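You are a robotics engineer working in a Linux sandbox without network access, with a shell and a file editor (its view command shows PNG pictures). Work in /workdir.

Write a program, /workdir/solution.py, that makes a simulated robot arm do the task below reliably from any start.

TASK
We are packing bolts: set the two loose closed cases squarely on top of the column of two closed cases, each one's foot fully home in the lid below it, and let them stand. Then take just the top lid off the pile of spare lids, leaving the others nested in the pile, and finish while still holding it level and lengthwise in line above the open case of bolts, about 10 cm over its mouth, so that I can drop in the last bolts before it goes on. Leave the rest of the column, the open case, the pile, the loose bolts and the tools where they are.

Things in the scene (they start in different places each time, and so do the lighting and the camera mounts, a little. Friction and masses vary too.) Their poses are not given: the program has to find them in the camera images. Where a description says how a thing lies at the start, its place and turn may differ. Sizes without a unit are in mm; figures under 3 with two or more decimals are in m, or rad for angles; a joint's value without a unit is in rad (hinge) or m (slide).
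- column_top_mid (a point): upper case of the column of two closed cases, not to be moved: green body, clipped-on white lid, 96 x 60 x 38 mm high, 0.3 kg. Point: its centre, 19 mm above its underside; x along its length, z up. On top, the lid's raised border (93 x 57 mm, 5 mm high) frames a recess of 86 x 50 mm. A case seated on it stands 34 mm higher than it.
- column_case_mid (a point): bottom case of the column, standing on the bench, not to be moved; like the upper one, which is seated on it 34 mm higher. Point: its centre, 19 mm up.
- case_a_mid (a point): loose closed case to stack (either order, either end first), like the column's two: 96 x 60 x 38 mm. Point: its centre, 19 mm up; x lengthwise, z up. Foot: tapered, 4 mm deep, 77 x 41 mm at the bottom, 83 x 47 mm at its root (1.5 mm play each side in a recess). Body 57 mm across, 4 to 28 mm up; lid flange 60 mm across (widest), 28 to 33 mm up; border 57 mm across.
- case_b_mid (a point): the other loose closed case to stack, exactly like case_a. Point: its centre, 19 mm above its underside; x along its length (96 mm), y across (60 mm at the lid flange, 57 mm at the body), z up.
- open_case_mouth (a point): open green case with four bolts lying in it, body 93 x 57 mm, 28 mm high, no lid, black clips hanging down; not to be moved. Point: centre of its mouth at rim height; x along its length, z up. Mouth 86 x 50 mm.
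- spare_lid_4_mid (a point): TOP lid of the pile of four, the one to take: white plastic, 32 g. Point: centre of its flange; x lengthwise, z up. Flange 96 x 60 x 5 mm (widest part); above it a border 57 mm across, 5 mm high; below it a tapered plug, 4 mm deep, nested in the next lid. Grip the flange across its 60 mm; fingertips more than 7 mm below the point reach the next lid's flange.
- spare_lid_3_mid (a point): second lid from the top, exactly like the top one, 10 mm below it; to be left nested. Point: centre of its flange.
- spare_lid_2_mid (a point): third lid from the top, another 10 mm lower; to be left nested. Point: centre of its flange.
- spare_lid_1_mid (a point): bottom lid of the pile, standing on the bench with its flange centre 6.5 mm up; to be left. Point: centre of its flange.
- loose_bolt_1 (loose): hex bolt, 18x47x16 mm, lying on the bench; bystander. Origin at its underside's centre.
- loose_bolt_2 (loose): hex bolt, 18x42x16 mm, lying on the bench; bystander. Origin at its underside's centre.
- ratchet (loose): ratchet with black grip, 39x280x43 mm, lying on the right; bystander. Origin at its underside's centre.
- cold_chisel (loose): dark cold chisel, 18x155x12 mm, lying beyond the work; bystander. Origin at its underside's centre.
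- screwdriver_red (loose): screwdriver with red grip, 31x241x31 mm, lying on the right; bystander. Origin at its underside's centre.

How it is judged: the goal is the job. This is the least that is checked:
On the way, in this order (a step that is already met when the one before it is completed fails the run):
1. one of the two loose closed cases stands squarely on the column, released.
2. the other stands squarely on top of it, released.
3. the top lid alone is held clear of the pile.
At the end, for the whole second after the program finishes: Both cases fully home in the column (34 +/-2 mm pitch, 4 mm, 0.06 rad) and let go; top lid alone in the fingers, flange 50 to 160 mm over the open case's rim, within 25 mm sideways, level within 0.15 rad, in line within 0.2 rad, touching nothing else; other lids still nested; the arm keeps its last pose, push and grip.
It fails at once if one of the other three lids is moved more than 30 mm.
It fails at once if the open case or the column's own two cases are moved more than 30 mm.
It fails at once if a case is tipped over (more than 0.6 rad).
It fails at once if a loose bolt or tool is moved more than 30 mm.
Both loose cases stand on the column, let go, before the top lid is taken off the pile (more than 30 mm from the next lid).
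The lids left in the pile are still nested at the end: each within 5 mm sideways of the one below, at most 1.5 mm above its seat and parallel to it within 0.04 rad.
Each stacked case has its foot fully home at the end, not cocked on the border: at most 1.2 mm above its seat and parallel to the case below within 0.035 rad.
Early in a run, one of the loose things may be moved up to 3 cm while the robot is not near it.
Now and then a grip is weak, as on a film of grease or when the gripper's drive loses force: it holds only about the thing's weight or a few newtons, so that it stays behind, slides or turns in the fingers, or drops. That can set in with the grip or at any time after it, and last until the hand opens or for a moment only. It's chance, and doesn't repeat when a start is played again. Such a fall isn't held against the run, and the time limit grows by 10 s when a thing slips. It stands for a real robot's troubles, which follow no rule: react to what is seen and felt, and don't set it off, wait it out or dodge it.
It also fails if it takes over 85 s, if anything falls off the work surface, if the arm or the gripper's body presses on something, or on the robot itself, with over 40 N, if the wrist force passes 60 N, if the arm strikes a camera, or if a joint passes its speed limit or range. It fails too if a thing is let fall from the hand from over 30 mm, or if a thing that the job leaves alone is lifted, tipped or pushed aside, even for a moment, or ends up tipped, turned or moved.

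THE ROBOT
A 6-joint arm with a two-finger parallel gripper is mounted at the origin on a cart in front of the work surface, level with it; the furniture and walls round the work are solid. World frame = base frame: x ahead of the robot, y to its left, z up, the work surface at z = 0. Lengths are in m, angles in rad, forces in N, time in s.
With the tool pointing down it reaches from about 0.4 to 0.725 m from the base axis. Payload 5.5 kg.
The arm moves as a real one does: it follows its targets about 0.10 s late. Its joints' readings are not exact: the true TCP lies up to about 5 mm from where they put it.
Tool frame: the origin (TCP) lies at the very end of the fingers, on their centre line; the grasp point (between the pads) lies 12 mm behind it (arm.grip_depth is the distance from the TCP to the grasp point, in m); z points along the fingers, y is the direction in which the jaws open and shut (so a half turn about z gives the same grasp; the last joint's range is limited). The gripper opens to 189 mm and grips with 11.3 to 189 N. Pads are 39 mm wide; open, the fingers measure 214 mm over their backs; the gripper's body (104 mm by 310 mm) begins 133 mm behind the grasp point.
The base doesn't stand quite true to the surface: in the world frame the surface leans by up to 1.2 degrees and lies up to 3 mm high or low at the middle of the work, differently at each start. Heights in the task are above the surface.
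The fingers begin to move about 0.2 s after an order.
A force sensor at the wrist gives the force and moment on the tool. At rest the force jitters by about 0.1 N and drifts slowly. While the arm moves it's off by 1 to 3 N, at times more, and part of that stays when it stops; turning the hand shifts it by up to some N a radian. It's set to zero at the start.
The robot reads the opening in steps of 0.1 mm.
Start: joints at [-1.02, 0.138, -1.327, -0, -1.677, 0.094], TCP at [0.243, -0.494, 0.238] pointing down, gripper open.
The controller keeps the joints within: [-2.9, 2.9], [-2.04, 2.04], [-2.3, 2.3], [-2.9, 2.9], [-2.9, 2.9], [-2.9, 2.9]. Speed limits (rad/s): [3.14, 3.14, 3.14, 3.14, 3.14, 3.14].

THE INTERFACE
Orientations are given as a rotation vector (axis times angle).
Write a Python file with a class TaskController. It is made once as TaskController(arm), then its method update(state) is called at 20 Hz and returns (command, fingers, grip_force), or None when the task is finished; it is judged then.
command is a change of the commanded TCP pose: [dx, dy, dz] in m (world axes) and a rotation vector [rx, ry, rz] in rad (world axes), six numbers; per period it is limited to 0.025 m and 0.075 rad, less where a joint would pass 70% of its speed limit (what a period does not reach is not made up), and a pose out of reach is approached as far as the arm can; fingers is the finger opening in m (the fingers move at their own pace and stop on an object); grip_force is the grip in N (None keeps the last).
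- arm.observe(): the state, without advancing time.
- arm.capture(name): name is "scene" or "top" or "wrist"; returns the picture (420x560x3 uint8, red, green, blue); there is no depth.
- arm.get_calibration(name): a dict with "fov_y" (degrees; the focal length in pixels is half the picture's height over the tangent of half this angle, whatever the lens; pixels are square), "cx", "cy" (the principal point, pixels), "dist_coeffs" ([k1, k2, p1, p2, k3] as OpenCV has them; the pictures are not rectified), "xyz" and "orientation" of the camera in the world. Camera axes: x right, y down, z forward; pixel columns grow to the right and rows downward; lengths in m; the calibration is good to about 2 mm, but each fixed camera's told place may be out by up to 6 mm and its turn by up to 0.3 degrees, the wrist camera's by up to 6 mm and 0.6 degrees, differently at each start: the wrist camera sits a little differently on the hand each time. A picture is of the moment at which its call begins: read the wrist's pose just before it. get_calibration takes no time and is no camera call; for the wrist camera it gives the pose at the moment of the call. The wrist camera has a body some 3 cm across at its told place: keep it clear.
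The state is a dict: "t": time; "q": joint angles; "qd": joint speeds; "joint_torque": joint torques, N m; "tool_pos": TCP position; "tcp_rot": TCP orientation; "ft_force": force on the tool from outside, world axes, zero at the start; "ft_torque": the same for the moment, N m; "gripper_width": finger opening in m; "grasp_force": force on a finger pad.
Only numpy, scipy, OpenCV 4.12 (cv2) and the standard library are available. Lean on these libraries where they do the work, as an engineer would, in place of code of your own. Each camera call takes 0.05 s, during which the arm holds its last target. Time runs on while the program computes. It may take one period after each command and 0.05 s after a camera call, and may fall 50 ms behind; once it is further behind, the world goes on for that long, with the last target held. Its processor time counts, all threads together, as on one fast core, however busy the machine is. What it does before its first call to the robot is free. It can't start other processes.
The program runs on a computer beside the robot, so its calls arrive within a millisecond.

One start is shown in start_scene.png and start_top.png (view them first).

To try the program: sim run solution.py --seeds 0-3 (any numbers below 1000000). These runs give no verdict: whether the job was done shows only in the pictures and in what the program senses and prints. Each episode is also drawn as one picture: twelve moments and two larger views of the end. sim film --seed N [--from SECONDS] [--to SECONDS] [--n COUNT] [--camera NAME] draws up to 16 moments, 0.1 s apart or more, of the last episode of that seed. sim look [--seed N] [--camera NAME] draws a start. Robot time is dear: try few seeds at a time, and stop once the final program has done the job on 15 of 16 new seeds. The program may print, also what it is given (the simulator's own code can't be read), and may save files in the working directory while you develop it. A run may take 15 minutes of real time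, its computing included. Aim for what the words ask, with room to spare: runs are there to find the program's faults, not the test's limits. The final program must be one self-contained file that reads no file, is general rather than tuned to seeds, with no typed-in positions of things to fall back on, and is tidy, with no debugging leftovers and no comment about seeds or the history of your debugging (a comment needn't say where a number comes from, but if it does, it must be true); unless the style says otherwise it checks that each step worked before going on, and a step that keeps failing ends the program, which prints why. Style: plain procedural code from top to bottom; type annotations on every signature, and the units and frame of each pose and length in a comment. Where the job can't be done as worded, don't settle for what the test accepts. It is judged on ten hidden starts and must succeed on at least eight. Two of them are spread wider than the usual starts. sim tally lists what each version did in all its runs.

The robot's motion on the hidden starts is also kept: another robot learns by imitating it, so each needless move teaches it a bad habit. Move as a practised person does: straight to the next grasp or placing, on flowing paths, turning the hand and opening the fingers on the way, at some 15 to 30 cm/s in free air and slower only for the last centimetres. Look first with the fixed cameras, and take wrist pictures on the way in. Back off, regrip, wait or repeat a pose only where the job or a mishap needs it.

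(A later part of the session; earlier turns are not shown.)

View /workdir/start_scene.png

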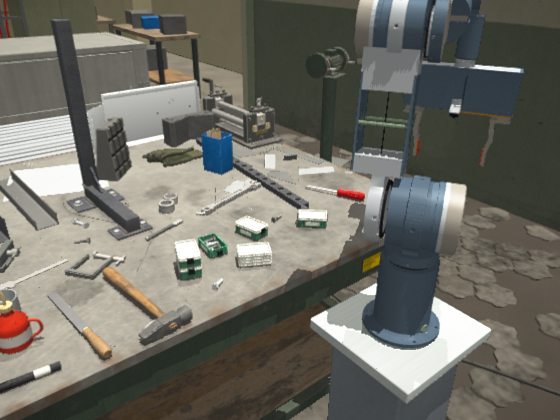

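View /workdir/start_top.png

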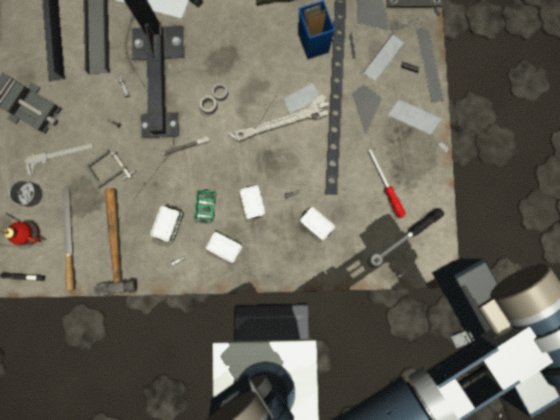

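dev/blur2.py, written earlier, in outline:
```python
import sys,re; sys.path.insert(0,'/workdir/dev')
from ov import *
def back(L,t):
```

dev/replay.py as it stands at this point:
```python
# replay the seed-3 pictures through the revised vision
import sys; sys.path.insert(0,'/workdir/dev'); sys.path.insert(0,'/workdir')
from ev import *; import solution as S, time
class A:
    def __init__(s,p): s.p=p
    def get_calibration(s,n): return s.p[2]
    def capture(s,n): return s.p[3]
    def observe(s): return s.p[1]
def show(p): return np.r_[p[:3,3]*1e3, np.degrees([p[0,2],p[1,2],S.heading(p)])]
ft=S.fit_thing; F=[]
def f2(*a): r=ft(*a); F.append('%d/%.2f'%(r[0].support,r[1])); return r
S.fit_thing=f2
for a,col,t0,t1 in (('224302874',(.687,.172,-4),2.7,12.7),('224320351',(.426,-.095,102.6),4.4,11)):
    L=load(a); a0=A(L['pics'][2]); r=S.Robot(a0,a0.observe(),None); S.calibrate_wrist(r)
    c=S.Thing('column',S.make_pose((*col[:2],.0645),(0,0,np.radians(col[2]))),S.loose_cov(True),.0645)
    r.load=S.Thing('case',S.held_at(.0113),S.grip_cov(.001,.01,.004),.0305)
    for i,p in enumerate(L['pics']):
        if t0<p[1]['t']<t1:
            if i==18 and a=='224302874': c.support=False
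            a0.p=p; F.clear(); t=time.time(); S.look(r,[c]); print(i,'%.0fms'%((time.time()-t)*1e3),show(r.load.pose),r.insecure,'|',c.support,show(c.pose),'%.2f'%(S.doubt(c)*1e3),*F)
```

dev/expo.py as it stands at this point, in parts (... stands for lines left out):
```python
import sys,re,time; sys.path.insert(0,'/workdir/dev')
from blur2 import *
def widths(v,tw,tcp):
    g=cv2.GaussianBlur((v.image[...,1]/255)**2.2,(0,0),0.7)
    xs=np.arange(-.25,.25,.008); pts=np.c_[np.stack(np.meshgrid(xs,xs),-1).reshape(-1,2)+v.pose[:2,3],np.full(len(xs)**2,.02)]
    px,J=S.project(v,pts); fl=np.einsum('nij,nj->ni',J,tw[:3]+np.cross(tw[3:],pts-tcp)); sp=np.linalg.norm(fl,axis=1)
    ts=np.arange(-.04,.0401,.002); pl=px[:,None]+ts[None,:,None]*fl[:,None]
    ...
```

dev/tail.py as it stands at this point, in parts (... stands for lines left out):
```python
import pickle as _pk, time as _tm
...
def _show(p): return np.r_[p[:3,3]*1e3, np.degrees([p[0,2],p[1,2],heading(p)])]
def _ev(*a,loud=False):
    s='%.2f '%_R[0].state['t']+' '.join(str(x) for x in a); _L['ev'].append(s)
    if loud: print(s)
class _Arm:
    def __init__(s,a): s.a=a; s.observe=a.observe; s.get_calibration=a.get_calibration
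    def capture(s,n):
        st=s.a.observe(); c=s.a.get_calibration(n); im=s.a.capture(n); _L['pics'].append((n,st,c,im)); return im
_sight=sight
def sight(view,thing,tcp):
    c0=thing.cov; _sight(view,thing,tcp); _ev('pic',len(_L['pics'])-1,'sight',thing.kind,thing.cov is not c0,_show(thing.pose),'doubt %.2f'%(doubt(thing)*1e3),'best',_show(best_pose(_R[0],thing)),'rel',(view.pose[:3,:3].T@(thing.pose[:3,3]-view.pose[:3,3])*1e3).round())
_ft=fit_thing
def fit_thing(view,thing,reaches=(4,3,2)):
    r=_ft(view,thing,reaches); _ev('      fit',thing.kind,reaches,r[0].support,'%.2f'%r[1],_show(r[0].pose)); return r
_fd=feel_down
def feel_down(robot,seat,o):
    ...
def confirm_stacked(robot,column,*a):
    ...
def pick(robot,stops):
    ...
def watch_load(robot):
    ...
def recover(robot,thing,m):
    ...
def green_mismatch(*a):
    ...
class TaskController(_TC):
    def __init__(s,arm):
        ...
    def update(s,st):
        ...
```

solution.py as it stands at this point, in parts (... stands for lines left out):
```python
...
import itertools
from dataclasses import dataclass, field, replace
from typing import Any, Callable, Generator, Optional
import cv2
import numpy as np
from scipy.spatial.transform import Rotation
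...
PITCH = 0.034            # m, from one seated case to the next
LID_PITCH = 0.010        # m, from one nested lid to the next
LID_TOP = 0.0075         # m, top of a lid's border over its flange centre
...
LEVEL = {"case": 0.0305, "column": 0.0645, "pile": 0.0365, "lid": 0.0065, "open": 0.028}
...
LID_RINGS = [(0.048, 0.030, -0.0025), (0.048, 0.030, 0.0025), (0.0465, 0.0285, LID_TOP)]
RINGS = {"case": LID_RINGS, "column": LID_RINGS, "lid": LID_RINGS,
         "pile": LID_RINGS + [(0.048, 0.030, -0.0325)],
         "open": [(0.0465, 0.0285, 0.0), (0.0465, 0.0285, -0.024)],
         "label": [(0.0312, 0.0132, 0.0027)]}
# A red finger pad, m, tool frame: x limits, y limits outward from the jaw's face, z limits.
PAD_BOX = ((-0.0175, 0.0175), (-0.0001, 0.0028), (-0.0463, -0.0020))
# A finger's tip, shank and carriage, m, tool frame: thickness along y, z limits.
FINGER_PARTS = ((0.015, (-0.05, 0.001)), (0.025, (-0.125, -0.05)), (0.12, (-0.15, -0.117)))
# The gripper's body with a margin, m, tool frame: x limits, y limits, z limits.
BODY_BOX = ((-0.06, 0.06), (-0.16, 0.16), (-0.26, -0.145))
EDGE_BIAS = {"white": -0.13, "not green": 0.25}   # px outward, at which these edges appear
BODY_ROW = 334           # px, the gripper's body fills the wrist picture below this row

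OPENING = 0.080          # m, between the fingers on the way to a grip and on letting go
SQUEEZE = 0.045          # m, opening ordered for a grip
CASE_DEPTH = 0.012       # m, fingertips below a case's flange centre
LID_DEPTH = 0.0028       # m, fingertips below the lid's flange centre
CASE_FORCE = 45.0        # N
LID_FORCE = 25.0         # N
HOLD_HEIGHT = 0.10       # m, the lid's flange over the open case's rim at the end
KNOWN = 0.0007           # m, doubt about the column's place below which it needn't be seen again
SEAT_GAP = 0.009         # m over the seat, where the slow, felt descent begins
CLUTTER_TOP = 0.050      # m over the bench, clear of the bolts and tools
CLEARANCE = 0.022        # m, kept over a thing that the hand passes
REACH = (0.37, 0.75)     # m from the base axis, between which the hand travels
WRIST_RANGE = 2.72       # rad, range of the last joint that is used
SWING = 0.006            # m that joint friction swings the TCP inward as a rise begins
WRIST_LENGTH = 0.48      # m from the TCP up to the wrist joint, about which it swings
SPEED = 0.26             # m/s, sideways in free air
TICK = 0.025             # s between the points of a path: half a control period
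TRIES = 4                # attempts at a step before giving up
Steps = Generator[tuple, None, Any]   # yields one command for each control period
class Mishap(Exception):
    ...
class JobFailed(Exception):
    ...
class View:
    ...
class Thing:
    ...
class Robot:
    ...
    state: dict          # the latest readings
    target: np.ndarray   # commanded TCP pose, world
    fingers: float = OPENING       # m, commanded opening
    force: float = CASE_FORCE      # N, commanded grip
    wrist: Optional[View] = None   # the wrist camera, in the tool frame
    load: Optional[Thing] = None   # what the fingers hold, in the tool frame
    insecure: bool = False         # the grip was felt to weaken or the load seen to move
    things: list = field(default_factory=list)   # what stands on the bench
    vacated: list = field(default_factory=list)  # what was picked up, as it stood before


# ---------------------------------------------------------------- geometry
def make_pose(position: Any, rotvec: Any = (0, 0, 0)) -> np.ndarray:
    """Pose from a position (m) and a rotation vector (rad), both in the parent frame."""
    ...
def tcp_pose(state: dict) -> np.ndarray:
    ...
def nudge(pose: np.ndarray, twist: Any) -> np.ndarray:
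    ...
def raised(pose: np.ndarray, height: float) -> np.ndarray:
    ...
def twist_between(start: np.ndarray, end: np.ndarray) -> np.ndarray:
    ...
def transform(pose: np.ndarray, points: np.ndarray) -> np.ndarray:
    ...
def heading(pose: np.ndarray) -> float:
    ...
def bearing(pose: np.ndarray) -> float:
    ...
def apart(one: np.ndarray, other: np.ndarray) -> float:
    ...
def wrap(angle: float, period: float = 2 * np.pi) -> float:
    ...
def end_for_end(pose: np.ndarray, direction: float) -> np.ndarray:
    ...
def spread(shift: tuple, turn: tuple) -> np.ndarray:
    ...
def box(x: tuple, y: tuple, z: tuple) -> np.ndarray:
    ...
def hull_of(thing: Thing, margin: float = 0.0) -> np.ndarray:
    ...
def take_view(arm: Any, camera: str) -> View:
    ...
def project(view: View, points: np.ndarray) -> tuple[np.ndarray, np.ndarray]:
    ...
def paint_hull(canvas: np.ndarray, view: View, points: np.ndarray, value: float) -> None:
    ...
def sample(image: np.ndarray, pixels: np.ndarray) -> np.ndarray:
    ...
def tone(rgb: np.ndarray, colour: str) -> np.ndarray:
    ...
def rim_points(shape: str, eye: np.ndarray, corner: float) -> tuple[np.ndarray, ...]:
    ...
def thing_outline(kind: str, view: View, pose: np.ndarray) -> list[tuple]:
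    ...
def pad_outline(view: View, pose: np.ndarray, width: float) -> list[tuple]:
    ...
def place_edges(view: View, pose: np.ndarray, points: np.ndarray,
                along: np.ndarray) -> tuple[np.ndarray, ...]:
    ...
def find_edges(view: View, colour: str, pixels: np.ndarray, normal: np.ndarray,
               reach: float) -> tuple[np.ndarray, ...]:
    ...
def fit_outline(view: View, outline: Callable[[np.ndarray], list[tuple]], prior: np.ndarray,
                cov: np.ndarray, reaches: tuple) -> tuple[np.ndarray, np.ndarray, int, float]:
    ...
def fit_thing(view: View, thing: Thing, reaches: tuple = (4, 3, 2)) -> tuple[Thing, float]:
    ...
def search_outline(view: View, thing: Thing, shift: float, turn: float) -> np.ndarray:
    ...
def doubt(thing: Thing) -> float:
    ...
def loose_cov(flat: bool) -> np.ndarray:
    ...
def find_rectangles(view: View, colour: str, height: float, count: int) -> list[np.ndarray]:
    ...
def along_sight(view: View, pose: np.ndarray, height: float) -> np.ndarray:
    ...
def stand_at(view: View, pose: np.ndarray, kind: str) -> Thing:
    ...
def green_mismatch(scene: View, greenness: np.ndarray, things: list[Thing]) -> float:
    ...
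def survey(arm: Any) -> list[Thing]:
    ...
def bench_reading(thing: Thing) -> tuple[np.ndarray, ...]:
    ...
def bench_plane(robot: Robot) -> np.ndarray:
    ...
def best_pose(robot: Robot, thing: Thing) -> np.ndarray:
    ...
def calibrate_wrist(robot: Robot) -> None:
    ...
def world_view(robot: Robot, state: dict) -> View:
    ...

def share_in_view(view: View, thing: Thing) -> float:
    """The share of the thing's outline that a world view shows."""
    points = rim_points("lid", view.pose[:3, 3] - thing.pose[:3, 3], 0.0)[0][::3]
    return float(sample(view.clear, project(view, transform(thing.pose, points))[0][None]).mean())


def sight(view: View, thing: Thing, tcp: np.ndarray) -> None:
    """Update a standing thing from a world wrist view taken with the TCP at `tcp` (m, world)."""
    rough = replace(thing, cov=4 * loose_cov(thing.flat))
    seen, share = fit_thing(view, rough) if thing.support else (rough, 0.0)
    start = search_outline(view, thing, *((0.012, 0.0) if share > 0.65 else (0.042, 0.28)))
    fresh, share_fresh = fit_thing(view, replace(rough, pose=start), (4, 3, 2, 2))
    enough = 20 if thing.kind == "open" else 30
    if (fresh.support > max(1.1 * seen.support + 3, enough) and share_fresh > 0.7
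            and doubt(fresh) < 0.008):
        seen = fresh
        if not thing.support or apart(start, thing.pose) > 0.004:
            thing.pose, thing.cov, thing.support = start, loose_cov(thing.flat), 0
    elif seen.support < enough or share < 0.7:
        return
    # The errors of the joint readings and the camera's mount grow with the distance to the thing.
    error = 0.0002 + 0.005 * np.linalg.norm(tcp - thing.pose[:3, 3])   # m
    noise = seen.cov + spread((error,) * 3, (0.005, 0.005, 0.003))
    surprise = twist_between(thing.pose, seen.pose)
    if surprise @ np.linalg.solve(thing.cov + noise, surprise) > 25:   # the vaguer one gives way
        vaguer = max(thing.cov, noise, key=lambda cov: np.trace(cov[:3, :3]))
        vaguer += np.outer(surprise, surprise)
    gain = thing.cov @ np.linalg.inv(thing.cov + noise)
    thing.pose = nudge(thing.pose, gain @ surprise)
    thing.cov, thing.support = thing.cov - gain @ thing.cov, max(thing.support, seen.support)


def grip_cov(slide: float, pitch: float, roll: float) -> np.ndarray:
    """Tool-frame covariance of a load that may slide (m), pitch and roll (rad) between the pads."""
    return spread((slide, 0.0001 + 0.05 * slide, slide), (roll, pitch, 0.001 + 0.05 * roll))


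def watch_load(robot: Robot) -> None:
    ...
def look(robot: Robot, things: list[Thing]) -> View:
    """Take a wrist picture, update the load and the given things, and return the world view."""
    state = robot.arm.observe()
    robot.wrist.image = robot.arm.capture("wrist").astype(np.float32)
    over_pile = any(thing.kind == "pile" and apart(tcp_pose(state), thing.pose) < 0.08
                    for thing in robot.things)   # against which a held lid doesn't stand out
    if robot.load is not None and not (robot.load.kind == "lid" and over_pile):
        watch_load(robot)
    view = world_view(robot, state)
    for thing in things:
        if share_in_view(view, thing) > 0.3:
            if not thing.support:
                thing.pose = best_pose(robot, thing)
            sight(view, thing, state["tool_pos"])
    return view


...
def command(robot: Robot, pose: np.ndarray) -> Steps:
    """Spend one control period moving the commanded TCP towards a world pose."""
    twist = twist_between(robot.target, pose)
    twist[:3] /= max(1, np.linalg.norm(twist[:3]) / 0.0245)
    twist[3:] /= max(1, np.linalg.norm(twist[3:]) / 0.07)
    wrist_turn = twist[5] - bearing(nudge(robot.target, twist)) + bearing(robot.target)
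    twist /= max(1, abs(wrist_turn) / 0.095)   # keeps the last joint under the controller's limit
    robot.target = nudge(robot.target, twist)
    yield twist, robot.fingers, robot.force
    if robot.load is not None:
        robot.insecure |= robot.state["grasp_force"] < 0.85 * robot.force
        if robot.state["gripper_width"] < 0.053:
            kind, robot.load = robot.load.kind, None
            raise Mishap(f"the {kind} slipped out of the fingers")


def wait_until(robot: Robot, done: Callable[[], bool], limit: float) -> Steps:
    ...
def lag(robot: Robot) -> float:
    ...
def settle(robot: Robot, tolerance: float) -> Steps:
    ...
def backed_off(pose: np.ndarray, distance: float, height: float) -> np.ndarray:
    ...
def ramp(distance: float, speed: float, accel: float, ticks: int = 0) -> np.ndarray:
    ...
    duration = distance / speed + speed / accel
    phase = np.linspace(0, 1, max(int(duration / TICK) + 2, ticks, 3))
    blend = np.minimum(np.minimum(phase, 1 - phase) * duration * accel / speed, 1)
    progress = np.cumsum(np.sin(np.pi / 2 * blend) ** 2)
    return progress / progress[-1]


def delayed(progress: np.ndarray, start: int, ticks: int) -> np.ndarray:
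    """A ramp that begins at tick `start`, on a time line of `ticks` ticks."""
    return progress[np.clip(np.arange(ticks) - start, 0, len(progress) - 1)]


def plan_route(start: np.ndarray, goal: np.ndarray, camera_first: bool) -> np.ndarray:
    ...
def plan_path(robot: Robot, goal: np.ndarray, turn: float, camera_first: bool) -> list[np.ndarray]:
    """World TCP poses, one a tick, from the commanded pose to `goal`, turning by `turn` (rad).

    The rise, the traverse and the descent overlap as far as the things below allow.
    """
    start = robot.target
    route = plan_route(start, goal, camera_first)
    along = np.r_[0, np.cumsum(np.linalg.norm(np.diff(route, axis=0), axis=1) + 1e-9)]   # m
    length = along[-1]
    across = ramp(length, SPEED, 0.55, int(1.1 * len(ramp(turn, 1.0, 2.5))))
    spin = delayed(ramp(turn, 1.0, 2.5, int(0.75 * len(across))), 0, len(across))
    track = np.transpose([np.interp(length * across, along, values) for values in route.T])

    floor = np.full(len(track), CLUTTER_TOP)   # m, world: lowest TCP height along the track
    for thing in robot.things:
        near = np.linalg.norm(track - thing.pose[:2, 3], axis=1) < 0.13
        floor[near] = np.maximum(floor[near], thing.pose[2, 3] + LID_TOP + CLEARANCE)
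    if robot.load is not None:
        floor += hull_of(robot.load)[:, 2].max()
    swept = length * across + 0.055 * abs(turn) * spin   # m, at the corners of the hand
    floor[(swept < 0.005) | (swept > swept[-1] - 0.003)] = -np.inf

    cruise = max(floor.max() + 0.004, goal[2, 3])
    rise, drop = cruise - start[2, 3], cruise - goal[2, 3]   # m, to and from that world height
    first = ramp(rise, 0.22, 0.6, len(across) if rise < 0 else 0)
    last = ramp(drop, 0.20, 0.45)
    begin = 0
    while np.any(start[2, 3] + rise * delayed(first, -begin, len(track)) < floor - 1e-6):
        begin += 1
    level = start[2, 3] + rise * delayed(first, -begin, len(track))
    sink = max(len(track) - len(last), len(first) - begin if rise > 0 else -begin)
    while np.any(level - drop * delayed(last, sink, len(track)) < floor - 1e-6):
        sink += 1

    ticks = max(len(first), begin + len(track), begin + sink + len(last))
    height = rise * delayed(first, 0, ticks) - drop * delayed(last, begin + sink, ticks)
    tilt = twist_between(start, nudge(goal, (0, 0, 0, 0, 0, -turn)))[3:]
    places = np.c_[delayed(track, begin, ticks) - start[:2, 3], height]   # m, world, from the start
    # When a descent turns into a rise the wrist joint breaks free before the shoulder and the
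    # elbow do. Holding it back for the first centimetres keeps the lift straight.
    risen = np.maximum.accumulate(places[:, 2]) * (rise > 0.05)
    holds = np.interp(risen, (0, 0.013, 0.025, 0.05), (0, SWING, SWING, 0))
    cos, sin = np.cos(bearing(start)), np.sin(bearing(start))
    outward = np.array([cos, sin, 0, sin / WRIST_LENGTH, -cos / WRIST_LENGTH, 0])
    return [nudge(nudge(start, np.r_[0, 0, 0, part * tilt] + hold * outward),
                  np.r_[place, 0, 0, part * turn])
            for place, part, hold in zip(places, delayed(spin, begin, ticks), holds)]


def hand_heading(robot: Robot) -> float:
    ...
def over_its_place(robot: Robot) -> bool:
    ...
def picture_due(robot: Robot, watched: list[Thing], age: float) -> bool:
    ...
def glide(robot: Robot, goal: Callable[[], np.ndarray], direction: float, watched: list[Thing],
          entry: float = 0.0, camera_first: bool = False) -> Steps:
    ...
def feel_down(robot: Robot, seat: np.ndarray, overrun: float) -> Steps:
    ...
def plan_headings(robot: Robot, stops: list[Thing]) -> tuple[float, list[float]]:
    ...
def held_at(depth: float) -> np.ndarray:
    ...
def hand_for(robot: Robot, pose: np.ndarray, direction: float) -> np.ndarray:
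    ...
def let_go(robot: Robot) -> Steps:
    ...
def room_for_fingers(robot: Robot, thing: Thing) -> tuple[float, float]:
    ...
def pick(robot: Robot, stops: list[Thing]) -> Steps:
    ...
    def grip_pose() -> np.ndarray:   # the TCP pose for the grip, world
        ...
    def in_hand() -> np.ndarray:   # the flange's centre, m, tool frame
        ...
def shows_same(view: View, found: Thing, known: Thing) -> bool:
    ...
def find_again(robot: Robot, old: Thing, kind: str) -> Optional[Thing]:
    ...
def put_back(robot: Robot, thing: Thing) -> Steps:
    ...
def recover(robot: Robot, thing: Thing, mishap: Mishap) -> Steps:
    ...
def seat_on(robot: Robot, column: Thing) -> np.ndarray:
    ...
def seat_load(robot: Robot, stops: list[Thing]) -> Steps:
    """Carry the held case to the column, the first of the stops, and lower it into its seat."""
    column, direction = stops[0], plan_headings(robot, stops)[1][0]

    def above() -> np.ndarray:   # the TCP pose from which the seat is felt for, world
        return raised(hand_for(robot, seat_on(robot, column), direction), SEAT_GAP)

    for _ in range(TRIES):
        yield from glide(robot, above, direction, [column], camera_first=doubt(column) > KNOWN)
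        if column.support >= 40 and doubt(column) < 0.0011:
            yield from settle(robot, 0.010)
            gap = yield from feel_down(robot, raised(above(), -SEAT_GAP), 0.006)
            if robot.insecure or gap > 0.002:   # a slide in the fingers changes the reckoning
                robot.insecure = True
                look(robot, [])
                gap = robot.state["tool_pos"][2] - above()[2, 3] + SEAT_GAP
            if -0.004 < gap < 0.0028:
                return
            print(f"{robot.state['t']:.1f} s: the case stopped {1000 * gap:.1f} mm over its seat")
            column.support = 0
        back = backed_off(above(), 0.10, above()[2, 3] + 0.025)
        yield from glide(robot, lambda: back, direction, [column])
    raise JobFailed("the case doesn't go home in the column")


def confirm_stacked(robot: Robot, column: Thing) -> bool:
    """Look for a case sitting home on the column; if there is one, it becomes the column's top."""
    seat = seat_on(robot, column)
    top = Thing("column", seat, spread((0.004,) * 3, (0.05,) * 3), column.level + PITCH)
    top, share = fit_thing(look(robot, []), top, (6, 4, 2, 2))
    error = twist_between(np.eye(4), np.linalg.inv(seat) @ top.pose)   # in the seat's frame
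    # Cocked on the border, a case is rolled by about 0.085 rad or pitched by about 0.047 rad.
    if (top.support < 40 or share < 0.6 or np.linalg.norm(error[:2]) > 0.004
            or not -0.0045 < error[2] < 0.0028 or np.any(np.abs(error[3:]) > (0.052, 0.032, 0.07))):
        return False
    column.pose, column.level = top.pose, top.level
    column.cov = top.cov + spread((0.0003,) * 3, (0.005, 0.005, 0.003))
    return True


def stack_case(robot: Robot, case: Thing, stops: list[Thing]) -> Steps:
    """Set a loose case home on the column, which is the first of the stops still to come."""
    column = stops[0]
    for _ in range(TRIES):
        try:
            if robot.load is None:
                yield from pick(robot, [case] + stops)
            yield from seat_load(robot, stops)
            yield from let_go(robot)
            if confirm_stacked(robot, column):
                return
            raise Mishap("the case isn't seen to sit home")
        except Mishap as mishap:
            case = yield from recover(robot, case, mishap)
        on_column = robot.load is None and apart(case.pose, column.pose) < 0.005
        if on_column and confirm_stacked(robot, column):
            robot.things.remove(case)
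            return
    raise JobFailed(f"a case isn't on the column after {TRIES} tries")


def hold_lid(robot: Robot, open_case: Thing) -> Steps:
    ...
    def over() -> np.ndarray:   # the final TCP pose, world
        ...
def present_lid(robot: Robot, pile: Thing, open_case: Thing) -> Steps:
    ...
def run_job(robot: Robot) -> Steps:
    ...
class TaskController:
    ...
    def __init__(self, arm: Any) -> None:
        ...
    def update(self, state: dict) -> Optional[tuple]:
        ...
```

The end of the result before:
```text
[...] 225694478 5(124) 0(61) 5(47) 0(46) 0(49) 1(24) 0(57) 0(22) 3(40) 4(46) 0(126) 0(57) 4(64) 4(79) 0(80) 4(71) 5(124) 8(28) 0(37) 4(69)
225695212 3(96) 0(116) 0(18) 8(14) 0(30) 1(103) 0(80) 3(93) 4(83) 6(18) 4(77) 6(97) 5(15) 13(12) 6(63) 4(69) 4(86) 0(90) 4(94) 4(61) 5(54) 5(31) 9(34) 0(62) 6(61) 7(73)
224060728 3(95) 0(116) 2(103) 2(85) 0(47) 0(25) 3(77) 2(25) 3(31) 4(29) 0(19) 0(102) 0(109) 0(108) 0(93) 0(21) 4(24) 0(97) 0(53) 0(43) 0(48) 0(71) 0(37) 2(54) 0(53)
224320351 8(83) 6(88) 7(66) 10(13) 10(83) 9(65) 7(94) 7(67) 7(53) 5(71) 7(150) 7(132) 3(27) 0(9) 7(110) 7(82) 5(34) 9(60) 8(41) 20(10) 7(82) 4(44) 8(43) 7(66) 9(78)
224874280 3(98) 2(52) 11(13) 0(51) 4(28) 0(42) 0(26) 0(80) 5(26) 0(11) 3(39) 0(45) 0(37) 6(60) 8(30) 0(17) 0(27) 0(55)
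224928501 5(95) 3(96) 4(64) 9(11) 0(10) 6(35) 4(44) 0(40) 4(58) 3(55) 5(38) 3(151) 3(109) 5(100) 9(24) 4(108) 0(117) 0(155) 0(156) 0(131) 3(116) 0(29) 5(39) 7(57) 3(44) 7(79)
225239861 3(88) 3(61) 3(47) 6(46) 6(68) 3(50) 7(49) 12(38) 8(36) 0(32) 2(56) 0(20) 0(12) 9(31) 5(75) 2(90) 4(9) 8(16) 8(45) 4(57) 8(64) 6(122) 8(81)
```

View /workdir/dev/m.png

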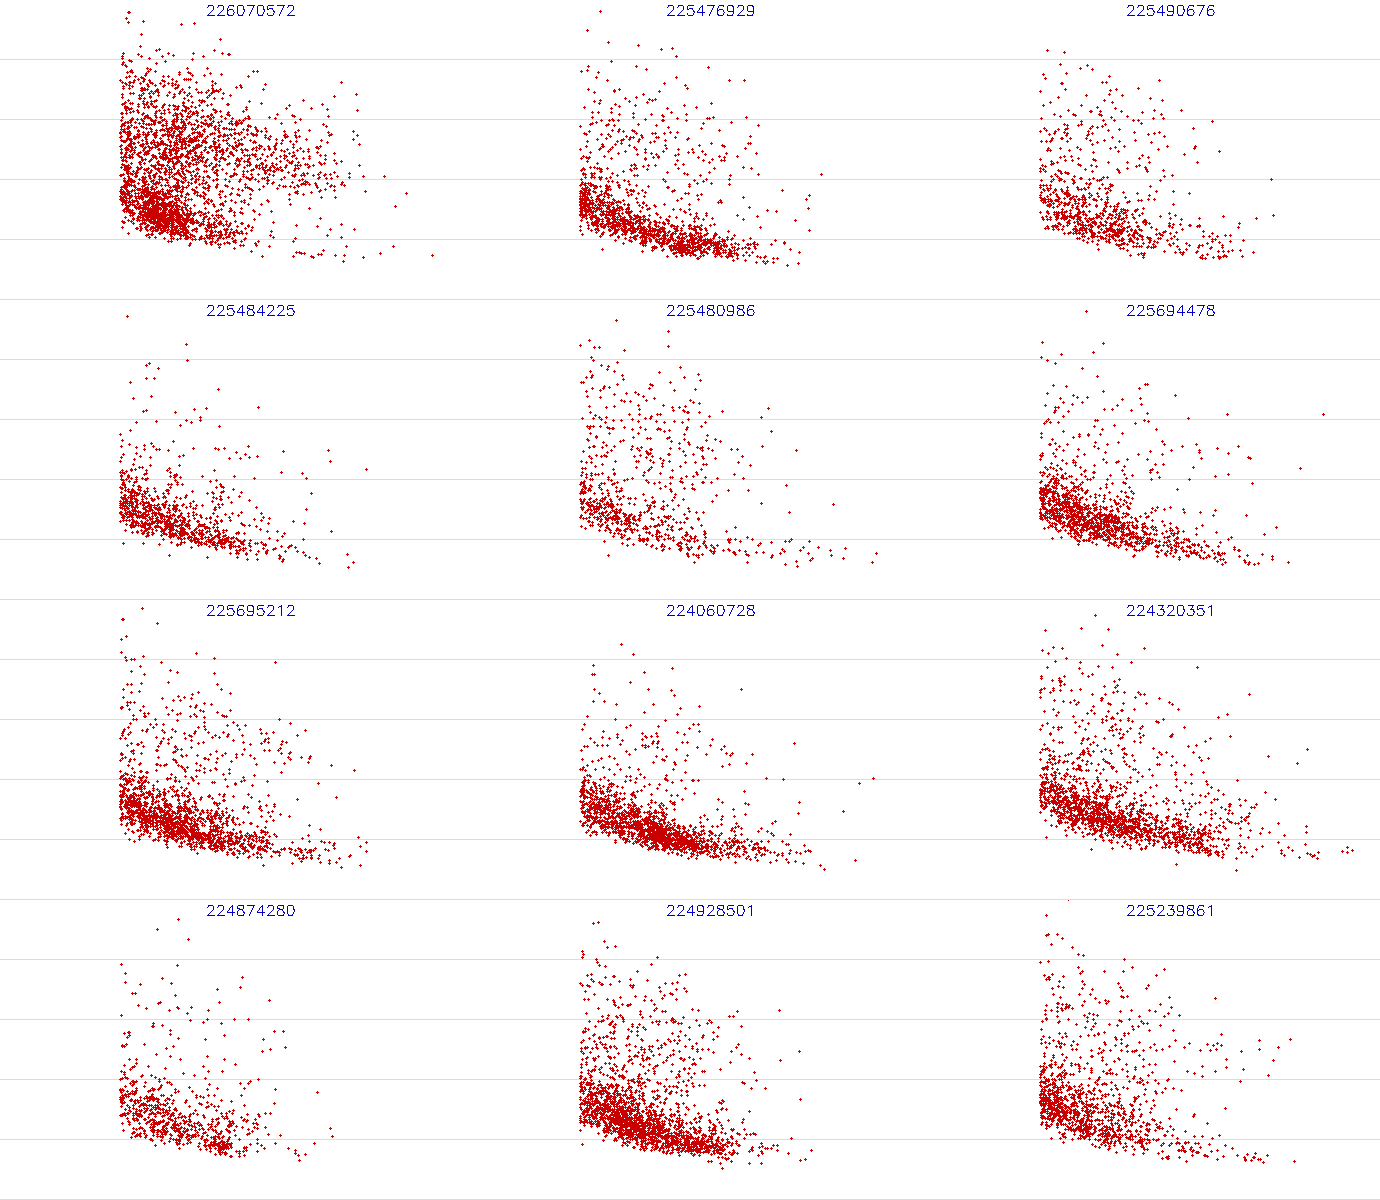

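```bash
cd /workdir && cat > dev/expo.py <<'EOF'
import sys,re,time; sys.path.insert(0,'/workdir/dev')
from blur2 import *
ims=[]
for a in sys.argv[1:]:
    L=load(a); a0=A(L['pics'][2]); r=S.Robot(a0,a0.observe(),None); S.calibrate_wrist(r); im=np.full((300,460,3),255,'uint8')
    for x in range(0,11,2): cv2.line(im,(0,299-x*28),(460,299-x*28),(220,220,220))
    for x in range(0,500,100): cv2.line(im,(x,0),(x,300),(220,220,220))
    out=[]
    for e in L['ev']:
        m=re.match(r'\S+ pic (\d+) sight (\w+) True \[(.*?)\]',e)
        if not m or m.group(2)=='open': continue
        x=np.array(m.group(3).split(),float); P=S.make_pose(x[:3]/1e3,(0,0,np.radians(x[5]))); p=L['pics'][int(m.group(1))]
        r.load=S.Thing('case',S.held_at(.0113),None,.0305) if p[1]['gripper_width']<.062 else None
        r.wrist.image=p[3].astype('f4'); v=S.world_view(r,p[1]); tw=back(L,p[1]['t']); W=[]
        for col,pt,al,w in S.thing_outline(m.group(2),v,P):
            if col!='white': continue
            px,nm,J=S.place_edges(v,P,pt,al); vn=np.abs(np.einsum('ni,nij,nj->n',nm,J,tw[:3]+np.cross(tw[3:],S.transform(P,pt)-p[1]['tool_pos'])))
            o,f,c=S.find_edges(v,col,px,nm,6)
            s=np.arange(-7,4.1,.5); pl=px[:,None]+(o[:,None]+s)[...,None]*nm[:,None]
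            aside=(nm[:,::-1]*[1,-1])[:,None]
            I=sum(S.sample(v.image[...,2],pl+k*aside) for k in (-1,0,1))**2
            wd=(I.max(1)-I[:,-4:].mean(1))/(np.maximum((I[:,:-2]-I[:,2:]).max(1),1))
            k=f&(w>.7); W+=list(np.c_[vn,wd][k])
        W=np.array(W).reshape(-1,2)
        for x,y in W: cv2.circle(im,(int(x),int(299-y*28)),1,(0,0,200),-1)
        W=W[W[:,0]>110]
        if len(W)>8: out.append('%.0f(%d)'%(1e3*np.median(np.sqrt(np.maximum(W[:,1]**2-2.1**2,0))/W[:,0]),len(W)))
    print(a,' '.join(out))
    cv2.putText(im,a,(205,15),0,.5,(200,0,0)); ims.append(im)
sheet(ims)
EOF
python3 dev/expo.py 226070572 225476929 225490676 225484225 225480986 225694478 225695212 225249653 225233186 225242517 224928501 225239861
```

View /workdir/dev/m.png

```text
226070572 3(38) 6(53) 20(30) 20(10) 19(10) 15(10) 19(10) 6(33) 24(60) 6(58) 19(10) 22(10) 15(10) 17(10) 16(38) 19(84) 23(72)
225476929 0(38) 2(38) 0(64) 0(38) 0(25) 0(36) 0(68) 8(72) 0(24) 0(49) 4(92) 12(20) 0(20)
225490676 0(38) 0(33) 0(28) 0(9) 0(58) 0(58) 0(40) 10(84) 2(20) 0(30) 0(38) 0(38) 5(42)
225484225 0(20) 3(100) 10(40) 0(20) 0(50) 0(40) 0(75) 0(40) 0(26) 0(23) 6(44) 0(25) 0(38) 0(40) 0(20)
225480986 8(40) 13(35) 0(54) 0(58) 0(38) 0(38) 4(21) 0(14) 7(78) 11(19) 0(16) 6(56)
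225694478 0(38) 0(38) 0(32) 0(19) 0(35) 1(20) 0(10) 0(10) 0(38) 3(58) 3(68) 8(27) 0(45)
225695212 0(28) 0(32) 0(58) 0(38) 0(55) 6(95) 7(10) 4(10) 0(10) 14(39) 2(10) 0(14)
225249653 0(38) 3(38) 0(64) 0(38) 4(10) 0(10) 0(68) 6(74) 0(20) 0(54) 4(93) 11(23) 0(20)
225233186 0(43) 0(38) 0(50) 0(32) 0(38) 0(50) 0(20) 5(20) 2(15) 5(10) 0(40) 0(40) 0(53)
225242517 0(38) 0(33) 0(28) 1(12) 0(31) 9(10) 5(10) 9(90) 0(11) 1(20) 0(20) 0(38) 0(38) 4(43)
224928501 0(38) 0(20) 0(38) 0(20) 0(27) 0(18) 15(32) 0(12) 6(80) 4(80) 6(80) 4(52) 0(32) 0(58) 13(64) 0(22) 0(14)
225239861 1(26) 4(55) 13(48) 0(43) 0(48) 0(40) 6(40) 2(39) 8(97) 0(20) 0(82) 0(20)
```

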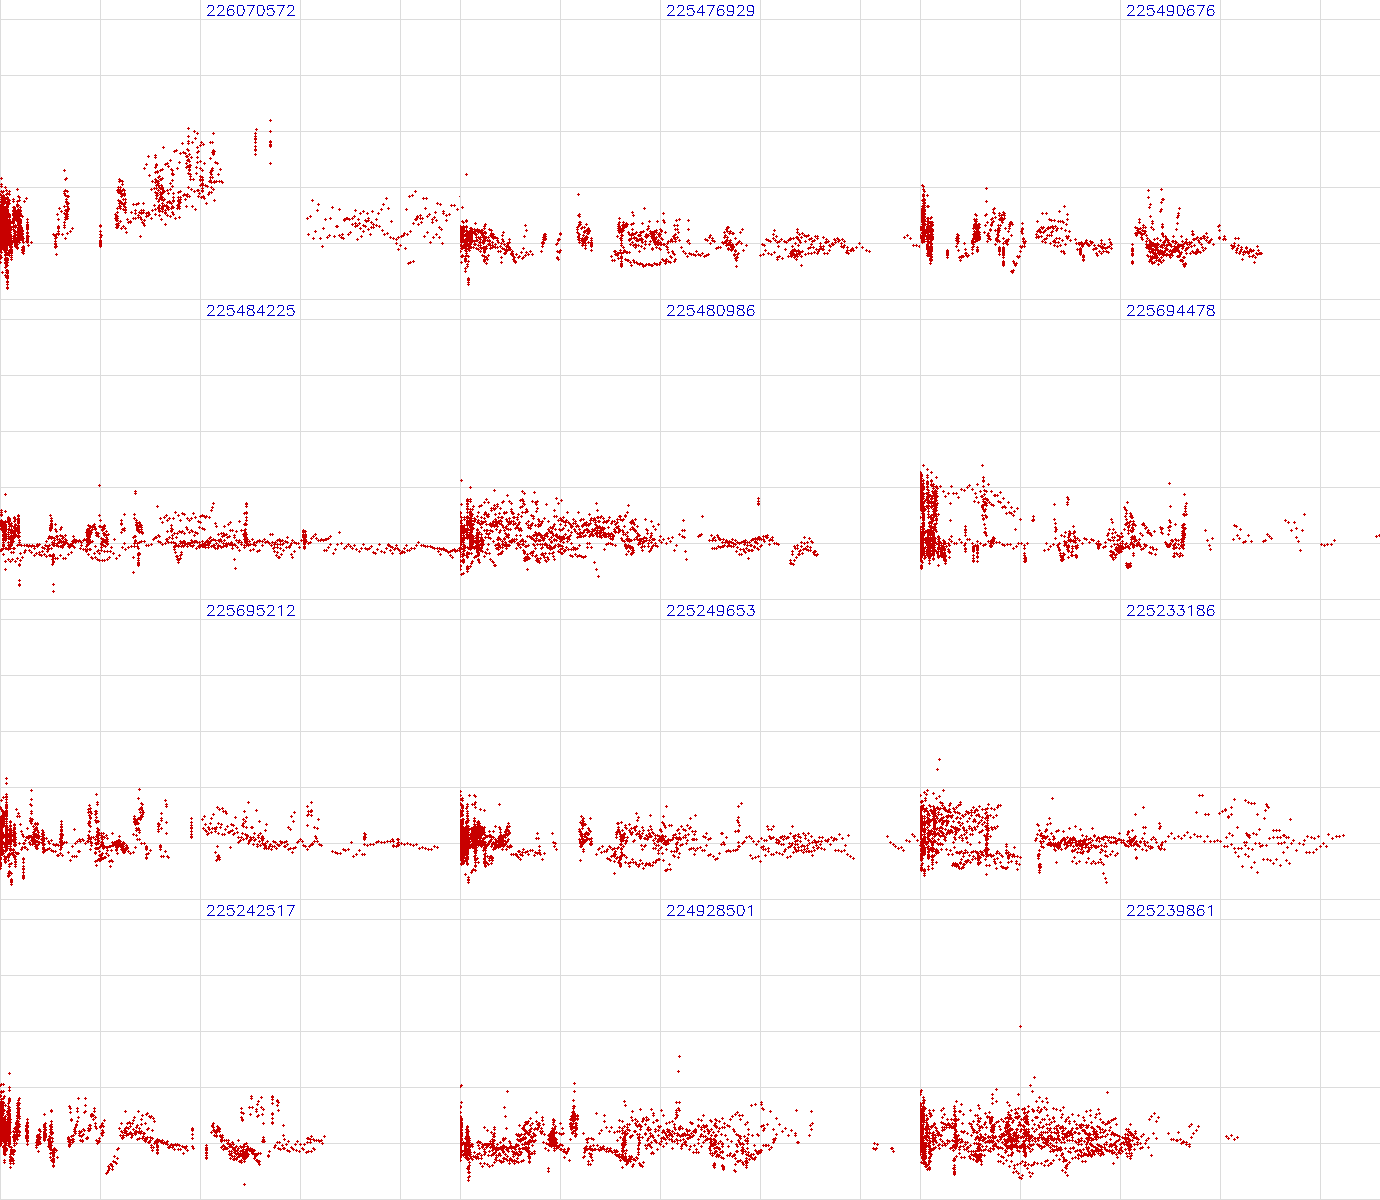

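```bash
cd /workdir && cp solution.py dev/solution_v9.py && cat > dev/edit7.py <<'EOF'
s=open('/workdir/solution.py').read()
def rep(a,b):
    global s
    assert s.count(a)==1,(s.count(a),a); s=s.replace(a,b)
rep('''BODY_ROW =''','''BLUR_LAG = 0.005         # s, by which motion blur typically makes a wrist picture lag
BLUR_DOUBT = 0.008       # s, standard deviation of that lag, as the exposure isn't told
BODY_ROW =''')
rep('''    things: list = field''','''    velocity: np.ndarray = field(default_factory=lambda: np.zeros(6))   # of the TCP, twist per s
    things: list = field''')
rep('''    robot.target = nudge(robot.target, twist)
    yield twist, robot.fingers, robot.force
''','''    robot.target, before = nudge(robot.target, twist), robot.state
    yield twist, robot.fingers, robot.force
    elapsed = max(robot.state["t"] - before["t"], TICK)
    robot.velocity = twist_between(tcp_pose(before), tcp_pose(robot.state)) / elapsed
''')
a=s.index('def sight('); b=s.index('def grip_cov(')
s=s[:a]+'''def sight(view: View, thing: Thing, tcp: np.ndarray, velocity: np.ndarray) -> None:
    """Update a standing thing from a world wrist view.

    The TCP was at `tcp` (m, world) and moved at `velocity` (world twist per s).
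    """
    rough = replace(thing, cov=4 * loose_cov(thing.flat))
    seen, share = fit_thing(view, rough) if thing.support else (rough, 0.0)
    start = search_outline(view, thing, *((0.012, 0.0) if share > 0.65 else (0.042, 0.28)))
    fresh, share_fresh = fit_thing(view, replace(rough, pose=start), (4, 3, 2, 2))
    enough = 20 if thing.kind == "open" else 30
    elsewhere = (fresh.support > max(1.1 * seen.support + 3, enough) and share_fresh > 0.7
                 and doubt(fresh) < 0.008)
    if elsewhere:
        seen = fresh
    elif seen.support < enough or share < 0.7:
        return

    # The errors of the joint readings and the camera's mount grow with the distance to the thing,
    # and so, along the line of sight, does that of shading which makes a lid look narrower.
    lever, ray = seen.pose[:3, 3] - tcp, seen.pose[:3, 3] - view.pose[:3, 3]   # m, world
    error = 0.0002 + 0.005 * np.linalg.norm(lever)   # m
    depth = np.r_[0.02 * np.linalg.norm(lever) * ray / np.linalg.norm(ray), 0, 0, 0]
    drift = np.r_[velocity[:3] + np.cross(velocity[3:], lever), velocity[3:]]
    noise = (seen.cov + spread((error,) * 3, (0.005, 0.005, 0.003)) + np.outer(depth, depth)
             + BLUR_DOUBT ** 2 * np.outer(drift, drift))
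    pose = nudge(seen.pose, -BLUR_LAG * drift)
    jump, as_sharp = apart(pose, thing.pose), doubt(replace(seen, cov=noise)) < 2 * doubt(thing)
    if elsewhere and (not thing.support or jump > (0.004 if as_sharp else 0.012)):
        thing.pose, thing.cov, thing.support = start, loose_cov(thing.flat), 0
    surprise = twist_between(thing.pose, pose)
    if surprise @ np.linalg.solve(thing.cov + noise, surprise) > 25:   # the vaguer one gives way
        vaguer = max(thing.cov, noise, key=lambda cov: np.trace(cov[:3, :3]))
        vaguer += np.outer(surprise, surprise)
    gain = thing.cov @ np.linalg.inv(thing.cov + noise)
    thing.pose = nudge(thing.pose, gain @ surprise)
    thing.cov, thing.support = thing.cov - gain @ thing.cov, max(thing.support, seen.support)


'''+s[b:]
rep('''sight(view, thing, state["tool_pos"])''','''sight(view, thing, state["tool_pos"], robot.velocity)''')
a=s.index('def ramp('); b=s.index('def delayed(')
s=s[:a]+'''def ramp(distance: float, speed: float, accel: float, brake: float, ticks: int = 0) -> np.ndarray:
    """Progress from 0 to 1, tick by tick, of a smooth move that takes `ticks` at least.

    The distance is in m or rad, the top speed in that per s, and the mean acceleration and
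    braking in that per s^2.
    """
    distance, sluggishness = max(abs(distance), 1e-4), (1 / accel + 1 / brake) / 2
    speed = min(speed, np.sqrt(distance / sluggishness))
    duration = distance / speed + speed * sluggishness
    phase = np.linspace(0, 1, max(int(duration / TICK) + 2, ticks, 3))
    blend = np.minimum(np.minimum(phase * accel, (1 - phase) * brake) * duration / speed, 1)
    progress = np.cumsum(np.sin(np.pi / 2 * blend) ** 2)
    return progress / progress[-1]


'''+s[b:]
rep('''    across = ramp(length, SPEED, 0.55, int(1.1 * len(ramp(turn, 1.0, 2.5))))
    spin = delayed(ramp(turn, 1.0, 2.5, int(0.75 * len(across))), 0, len(across))
''','''    brake = 0.16 if camera_first else 0.55   # m/s^2; a gentle arrival gives sharp pictures
    across = ramp(length, SPEED, 0.55, brake, int(1.1 * len(ramp(turn, 1.0, 2.5, 2.5))))
    spin = delayed(ramp(turn, 1.0, 2.5, 2.5, int(0.7 * len(across))), 0, len(across))
''')
rep("ramp(rise, 0.22, 0.6, len","ramp(rise, 0.22, 0.6, 0.6, len")
rep("ramp(drop, 0.20, 0.45)","ramp(drop, 0.20, 0.45, 0.45)")
rep('''    for _ in range(TRIES):
        yield from glide(robot, above,''','''    stopped = np.inf   # m, world: the load's height when it was last stopped
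    for _ in range(TRIES):
        yield from glide(robot, above,''')
rep('''            if -0.004 < gap < 0.0028:
                return
''','''            # The border would stop the foot 4 mm high. Stopped at the same height after a fresh
            # look, the case is home after all and the column was only seen too low.
            earlier, stopped = stopped, (tcp_pose(robot.state) @ robot.load.pose)[2, 3]
            if -0.0055 < gap < (0.007 if abs(stopped - earlier) < 0.0015 else 0.0033):
                return
''')
rep("doubt(column) < 0.0011","doubt(column) < 0.0013")
rep('''    if (top.support < 40 or share < 0.6 or np.linalg.norm(error[:2]) > 0.004
            or not -0.0045 < error[2] < 0.0028 or np.any(np.abs(error[3:]) > (0.052, 0.032, 0.07))):
''','''    limits = (0.0045, 0.004, 0.007, 0.052, 0.032, 0.07)   # m and rad
    if top.support < 40 or share < 0.6 or np.any(np.abs(error) > limits):
''')
open('/workdir/solution.py','w').write(s)
EOF
python3 dev/edit7.py; sed -i 's/^def sight(view,thing,tcp):/def sight(view,thing,tcp,vel):/; s/_sight(view,thing,tcp);/_sight(view,thing,tcp,vel);/; s/,.rel.,(view/,"v %.0f"%(np.linalg.norm(vel[:2])*1e3),"rel",(view/' dev/tail.py; grep -n "_sight(" dev/tail.py | cut -c1-80
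cat > dev/replay.py <<'EOF'
import sys,re; sys.path.insert(0,'/workdir/dev')
from blur2 import *
V='-v' in sys.argv
class A2:
    def __init__(s,L): s.L=L; s.i=2
    def get_calibration(s,n): return s.L['pics'][{'top':0,'scene':1}.get(n,s.i)][2]
    def capture(s,n): return s.L['pics'][{'top':0,'scene':1}.get(n,s.i)][3]
    def observe(s): return s.L['pics'][s.i][1]
def st(L,t): return min((x[0] for x in L['ticks']),key=lambda x:abs(x['t']-t))
for a in [x for x in sys.argv[1:] if x!='-v']:
    L=load(a); arm=A2(L); r=S.Robot(arm,arm.observe(),None); r.things=S.survey(arm); S.calibrate_wrist(r); col=[t for t in r.things if t.kind=='column'][0]; print(a)
    for e in L['ev']:
        t=float(e.split()[0]); m=re.match(r'\S+ pic (\d+) sight (\w+) \w+ \[(.*?)\]',e)
        near=lambda x,k=None:min([q for q in r.things if k in(None,q.kind)],key=lambda q:np.linalg.norm(q.pose[:2,3]*1e3-np.array(x.split(),float)[:2]))
        if m:
            if not any(q.kind==m.group(2) for q in r.things): continue
            arm.i=int(m.group(1)); th=near(m.group(3),m.group(2)); r.velocity=back(L,L['pics'][arm.i][1]['t']); S.look(r,[th])
            if V and th is col: print('   ',t,show(S.best_pose(r,th)),'%.2f'%(S.doubt(th)*1e3),th.support,'v %.0f'%(np.linalg.norm(r.velocity[:2])*1e3))
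        elif 'GRIP' in e:
            x=re.search(r'\[(.*?)\]',e).group(1); k=e.split()[2]
            if not any(q.kind==k for q in r.things): break
            th=near(x,k); P=S.best_pose(r,th); h=(np.linalg.inv(S.tcp_pose(st(L,t)))@P)[:3,3]
            print('  GRIP',k,'vs logged',P[:3,3]*1e3-np.r_[np.array(x.split(),float)[:2],float(e.split('best z')[1].split()[0])])
            r.load=S.Thing('case' if k=='case' else 'lid',S.make_pose(h*(1,0,1))@S.held_at(0),S.grip_cov(.001,.01,.005),.0305,support=100); r.insecure=False; r.things.remove(th); r.vacated.append(th)
        elif 'GAP' in e and r.load is not None:
            d=(S.tcp_pose(st(L,t))@r.load.pose)[:3,3]-S.seat_on(r,col)[:3,3]; print('  GAP',e.split()[2],'now',d*1e3,'doubt %.2f'%(S.doubt(col)*1e3))
        elif 'CONFIRM' in e:
            r.load=None; arm.i=int(np.argmin([abs(p[1]['t']-t) for p in L['pics']])); seat=S.seat_on(r,col)
            top,sh=S.fit_thing(S.look(r,[]),S.Thing('column',seat,S.spread((.004,)*3,(.05,)*3),0),(6,4,2,2))
            print('  CONFIRM',e.split()[2],S.confirm_stacked(r,col),S.twist_between(np.eye(4),np.linalg.inv(seat)@top.pose)*[1e3,1e3,1e3,57,57,57],top.support,'%.2f'%sh)
        elif 'RECOVERED' in e: break
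EOF
python3 dev/replay.py 226070572 -v;  python3 dev/replay.py 225476929 225490676 225484225 225480986 225694478 225695212 225249653 225233186 225242517 224928501 225239861
```

```text
16:    c0=thing.cov; _sight(view,thing,tcp,vel); _ev('pic',len(_L['pics'])-1,'si
226070572
  GRIP case vs logged [-0.1 -0.3  0.2]
    5.31 [677.9 205.9  60.9   0.2   0.3 127.2] 10.00 0 v 231
    5.56 [683.3 213.4  60.2   0.2   0.4 127.9] 3.03 57 v 272
    5.81 [682.8 212.4  59.1   0.3   0.5 127.5] 1.86 57 v 304
    6.06 [679.  209.9  58.4   0.4   0.5 127.1] 0.87 57 v 229
    7.01 [679.  209.9  58.4   0.4   0.5 127.1] 0.87 57 v 177
    7.26 [679.3 210.   57.3   0.6   0.5 127.1] 0.65 84 v 206
    7.66 [679.3 210.1  56.8   0.6   0.5 127.1] 0.50 112 v 1
    7.91 [679.6 210.   56.4   0.6   0.5 127.1] 0.45 112 v 129
    8.16 [679.6 210.   55.8   0.7   0.5 127.1] 0.42 112 v 229
  GAP 4.88 now [1.4 0.2 2.5] doubt 0.42
    9.71 [679.6 210.1  55.3   0.7   0.5 127.1] 0.42 112 v 228
    9.96 [679.6 210.1  55.1   0.7   0.5 127.1] 0.40 112 v 137
    10.26 [679.5 210.2  55.2   0.7   0.5 127.1] 0.36 112 v 1
    10.51 [679.6 210.1  55.    0.7   0.5 127.1] 0.34 112 v 133
    10.76 [679.6 210.1  54.9   0.7   0.5 127.1] 0.34 112 v 232
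  GAP 2.67 now [0.6 0.5 3.4] doubt 0.34
  CONFIRM True True [-0.1  0.   3.3  0.6  0.7  0.3] 76 0.77
    13.36 [680.1 210.4  92.1   0.6   0.7 127.3] 0.38 112 v 246
    13.72 [680.1 210.4  92.1   0.6   0.6 127.1] 0.37 112 v 246
  GRIP case vs logged [0.5 0.2 0.7]
    16.38 [680.1 210.5  91.9   0.6   0.4 127.2] 0.37 112 v 250
    16.62 [680.1 210.5  92.    0.6   0.3 127. ] 0.36 112 v 262
    16.88 [680.1 210.5  92.    0.6   0.3 127. ] 0.36 112 v 283
    18.12 [680.1 210.5  92.    0.6   0.3 127. ] 0.36 112 v 153
    18.38 [680.2 210.6  91.8   0.6   0.3 127. ] 0.35 112 v 218
    18.77 [680.3 210.5  91.8   0.7   0.3 127. ] 0.32 112 v 0
    19.02 [680.5 210.4  91.7   0.7   0.3 127. ] 0.31 112 v 157
    19.27 [680.6 210.4  91.4   0.7   0.3 127. ] 0.31 112 v 230
  GAP 3.28 now [ 1.6 -0.8  0.6] doubt 0.31
    20.82 [680.6 210.4  91.4   0.7   0.3 127. ] 0.31 112 v 231
    21.07 [680.6 210.4  91.4   0.7   0.3 127. ] 0.30 112 v 137
    21.38 [680.6 210.3  91.4   0.7   0.3 127. ] 0.28 112 v 1
    21.62 [680.7 210.3  91.3   0.8   0.3 127. ] 0.27 112 v 159
    21.88 [680.7 210.3  91.3   0.8   0.3 127. ] 0.27 112 v 240
  GAP 2.32 now [ 1.7 -1.2  1. ] doubt 0.27
  CONFIRM False True [-1.2 -0.6  0.7  0.3 -0.1  0.1] 59 0.68
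225476929
  GRIP case vs logged [0. 0. 0.]
  GAP 1.13 now [ 1.  -0.6  2.1] doubt 1.40
  CONFIRM True True [ 1.1 -0.5  2.2  0.8 -0.8 -0.2] 68 0.75
  GRIP case vs logged [ 0.1 -0.   0.1]
  GAP 0.29 now [-0.1 -0.1  0.1] doubt 0.33
  CONFIRM True True [-0.4 -0.  -0.3  0.7 -0.4 -0.1] 67 0.75
  GRIP pile vs logged [-0.1 -0.3  0. ]
225490676
  GRIP case vs logged [-0.1 -0.1  0.1]
  GAP 1.03 now [0.1 0.9 0.8] doubt 0.97
  CONFIRM True True [ 0.2 -0.8  0.4 -0.5 -0.7  0.1] 162 0.98
  GRIP case vs logged [-0.   0.1  0.3]
  GAP -0.17 now [ 0.1 -0.1  0.1] doubt 0.24
  CONFIRM True True [-0.2  0.2  0.1  0.7 -0.1  0.1] 155 1.00
  GRIP pile vs logged [ 0.   0.1 -0.1]
225484225
  GRIP case vs logged [-0.  -0.1  0.1]
  GAP 0.30 now [ 0.1 -0.9 -0.2] doubt 0.53
  CONFIRM True True [ 0.4 -1.   1.1 -0.9 -1.1  0.2] 89 0.89
  GRIP case vs logged [ 0.  -0.   0.1]
  GAP -0.79 now [ 0.2 -0.2 -0.7] doubt 0.32
  CONFIRM True True [ 0.3 -0.6  0.1 -0.3 -1.   0.2] 84 0.86
  GRIP pile vs logged [-0.   0.1  0.2]
225480986
  GRIP case vs logged [0.  0.  0.1]
  GAP 1.85 now [1.  0.3 1. ] doubt 0.72
  CONFIRM True True [-0.2 -0.6  0.5  0.1 -0.1 -0. ] 123 1.00
  GRIP case vs logged [-0.1  0.1  0.2]
  GAP 0.61 now [ 0.5 -0.   0.6] doubt 0.21
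  CONFIRM True True [-0.4 -0.2  0.3  0.1  0.1 -0.1] 118 1.00
  GRIP pile vs logged [ 0.2  0.2 -0.3]
225694478
  GRIP case vs logged [ 0.1 -0.1  0.2]
  GAP 5.27 now [-0.7  5.3  5.3] doubt 0.70
  GAP 2.37 now [ 1.  -0.6  3.4] doubt 0.43
  CONFIRM False True [ 0.1  0.1  1.4 -2.   0.7  0.2] 104 0.96
225695212
  GRIP case vs logged [ 0.  -0.1  0.1]
  GAP 3.14 now [-5.4  2.3  3.5] doubt 0.80
  GAP -1.49 now [-0.  -0.3 -1.3] doubt 0.42
  CONFIRM True True [-0.3  0.3 -0.8  0.   0.4  0.1] 68 0.99
  GRIP case vs logged [-0.  -0.   0.1]
  GAP 1.55 now [-1.3  3.7  1.6] doubt 0.47
  CONFIRM True True [ 2.1  1.7  0.8  0.7  0.6 -0.2] 101 0.95
  GRIP pile vs logged [-0.7  0.4 -0.2]
  GAP -1.00 now [  77.9  205.4 -129.9] doubt 0.37
225249653
  GRIP case vs logged [ 0.  -0.2  0.6]
  GAP 0.61 now [ 0.6 -0.2  1.7] doubt 0.57
  CONFIRM True True [ 0.6 -0.1  1.2  0.7 -1.  -0.2] 73 0.79
  GRIP case vs logged [ 0.1 -0.   0.5]
  GAP -0.27 now [ 0.9 -0.   0.3] doubt 0.33
  CONFIRM True True [ 0.8  0.1 -0.2  0.8 -0.3 -0.3] 67 0.74
  GRIP pile vs logged [1.7 1.4 2. ]
225233186
  GRIP case vs logged [ 0.1 -0.2  0.7]
  GAP 1.37 now [0.5 1.4 4.2] doubt 1.56
  CONFIRM True True [ 0.9  0.5  2.1 -0.2  0.6  0.4] 131 0.86
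  GRIP case vs logged [0.1 0.1 0.4]
  GAP 0.56 now [0.7 0.5 1.3] doubt 0.33
  CONFIRM True True [ 0.1 -0.3 -0.1 -0.5  0.8  0.2] 139 0.85
  GRIP pile vs logged [-0.1  0.1  0.7]
225242517
  GRIP case vs logged [-0.1 -0.2  0.5]
  GAP 1.03 now [0.3 0.3 0.8] doubt 0.52
  CONFIRM True True [-0.3 -0.3  0.4  0.2 -0.3 -0.1] 167 1.00
  GRIP case vs logged [0.1 0.  0.8]
  GAP -1.00 now [ 155.1 -153.  -101.1] doubt 0.26
224928501
  GRIP case vs logged [ 0.1 -0.2  0.8]
  GAP -0.44 now [1.3 0.  0.2] doubt 0.46
  CONFIRM True True [ 0.1 -0.5 -0.8 -0.9 -0.3  0.2] 101 0.77
  GRIP case vs logged [0.1 0.  0.6]
  GAP -0.72 now [ 0.3 -0.1 -0.3] doubt 0.43
  CONFIRM True True [ 0.3 -0.3  0.4 -0.2 -0.5 -0.1] 120 0.70
  GRIP pile vs logged [0.1 0.1 0.7]
225239861
  GRIP case vs logged [-0.1  0.1  0.8]
  GAP 1.06 now [0.4 0.6 1.4] doubt 0.63
  CONFIRM True True [ 0.7  0.8  0.2 -0.3  0.9 -0.5] 104 1.00
  GRIP case vs logged [0.2 0.1 1.1]
  GAP 1.05 now [ 0.1 -0.2  0.9] doubt 0.32
  CONFIRM True True [ 0.5 -0.2  0.2  0.2  1.1  0. ] 100 0.98
  GRIP pile vs logged [0.6 0.  1.3]
```

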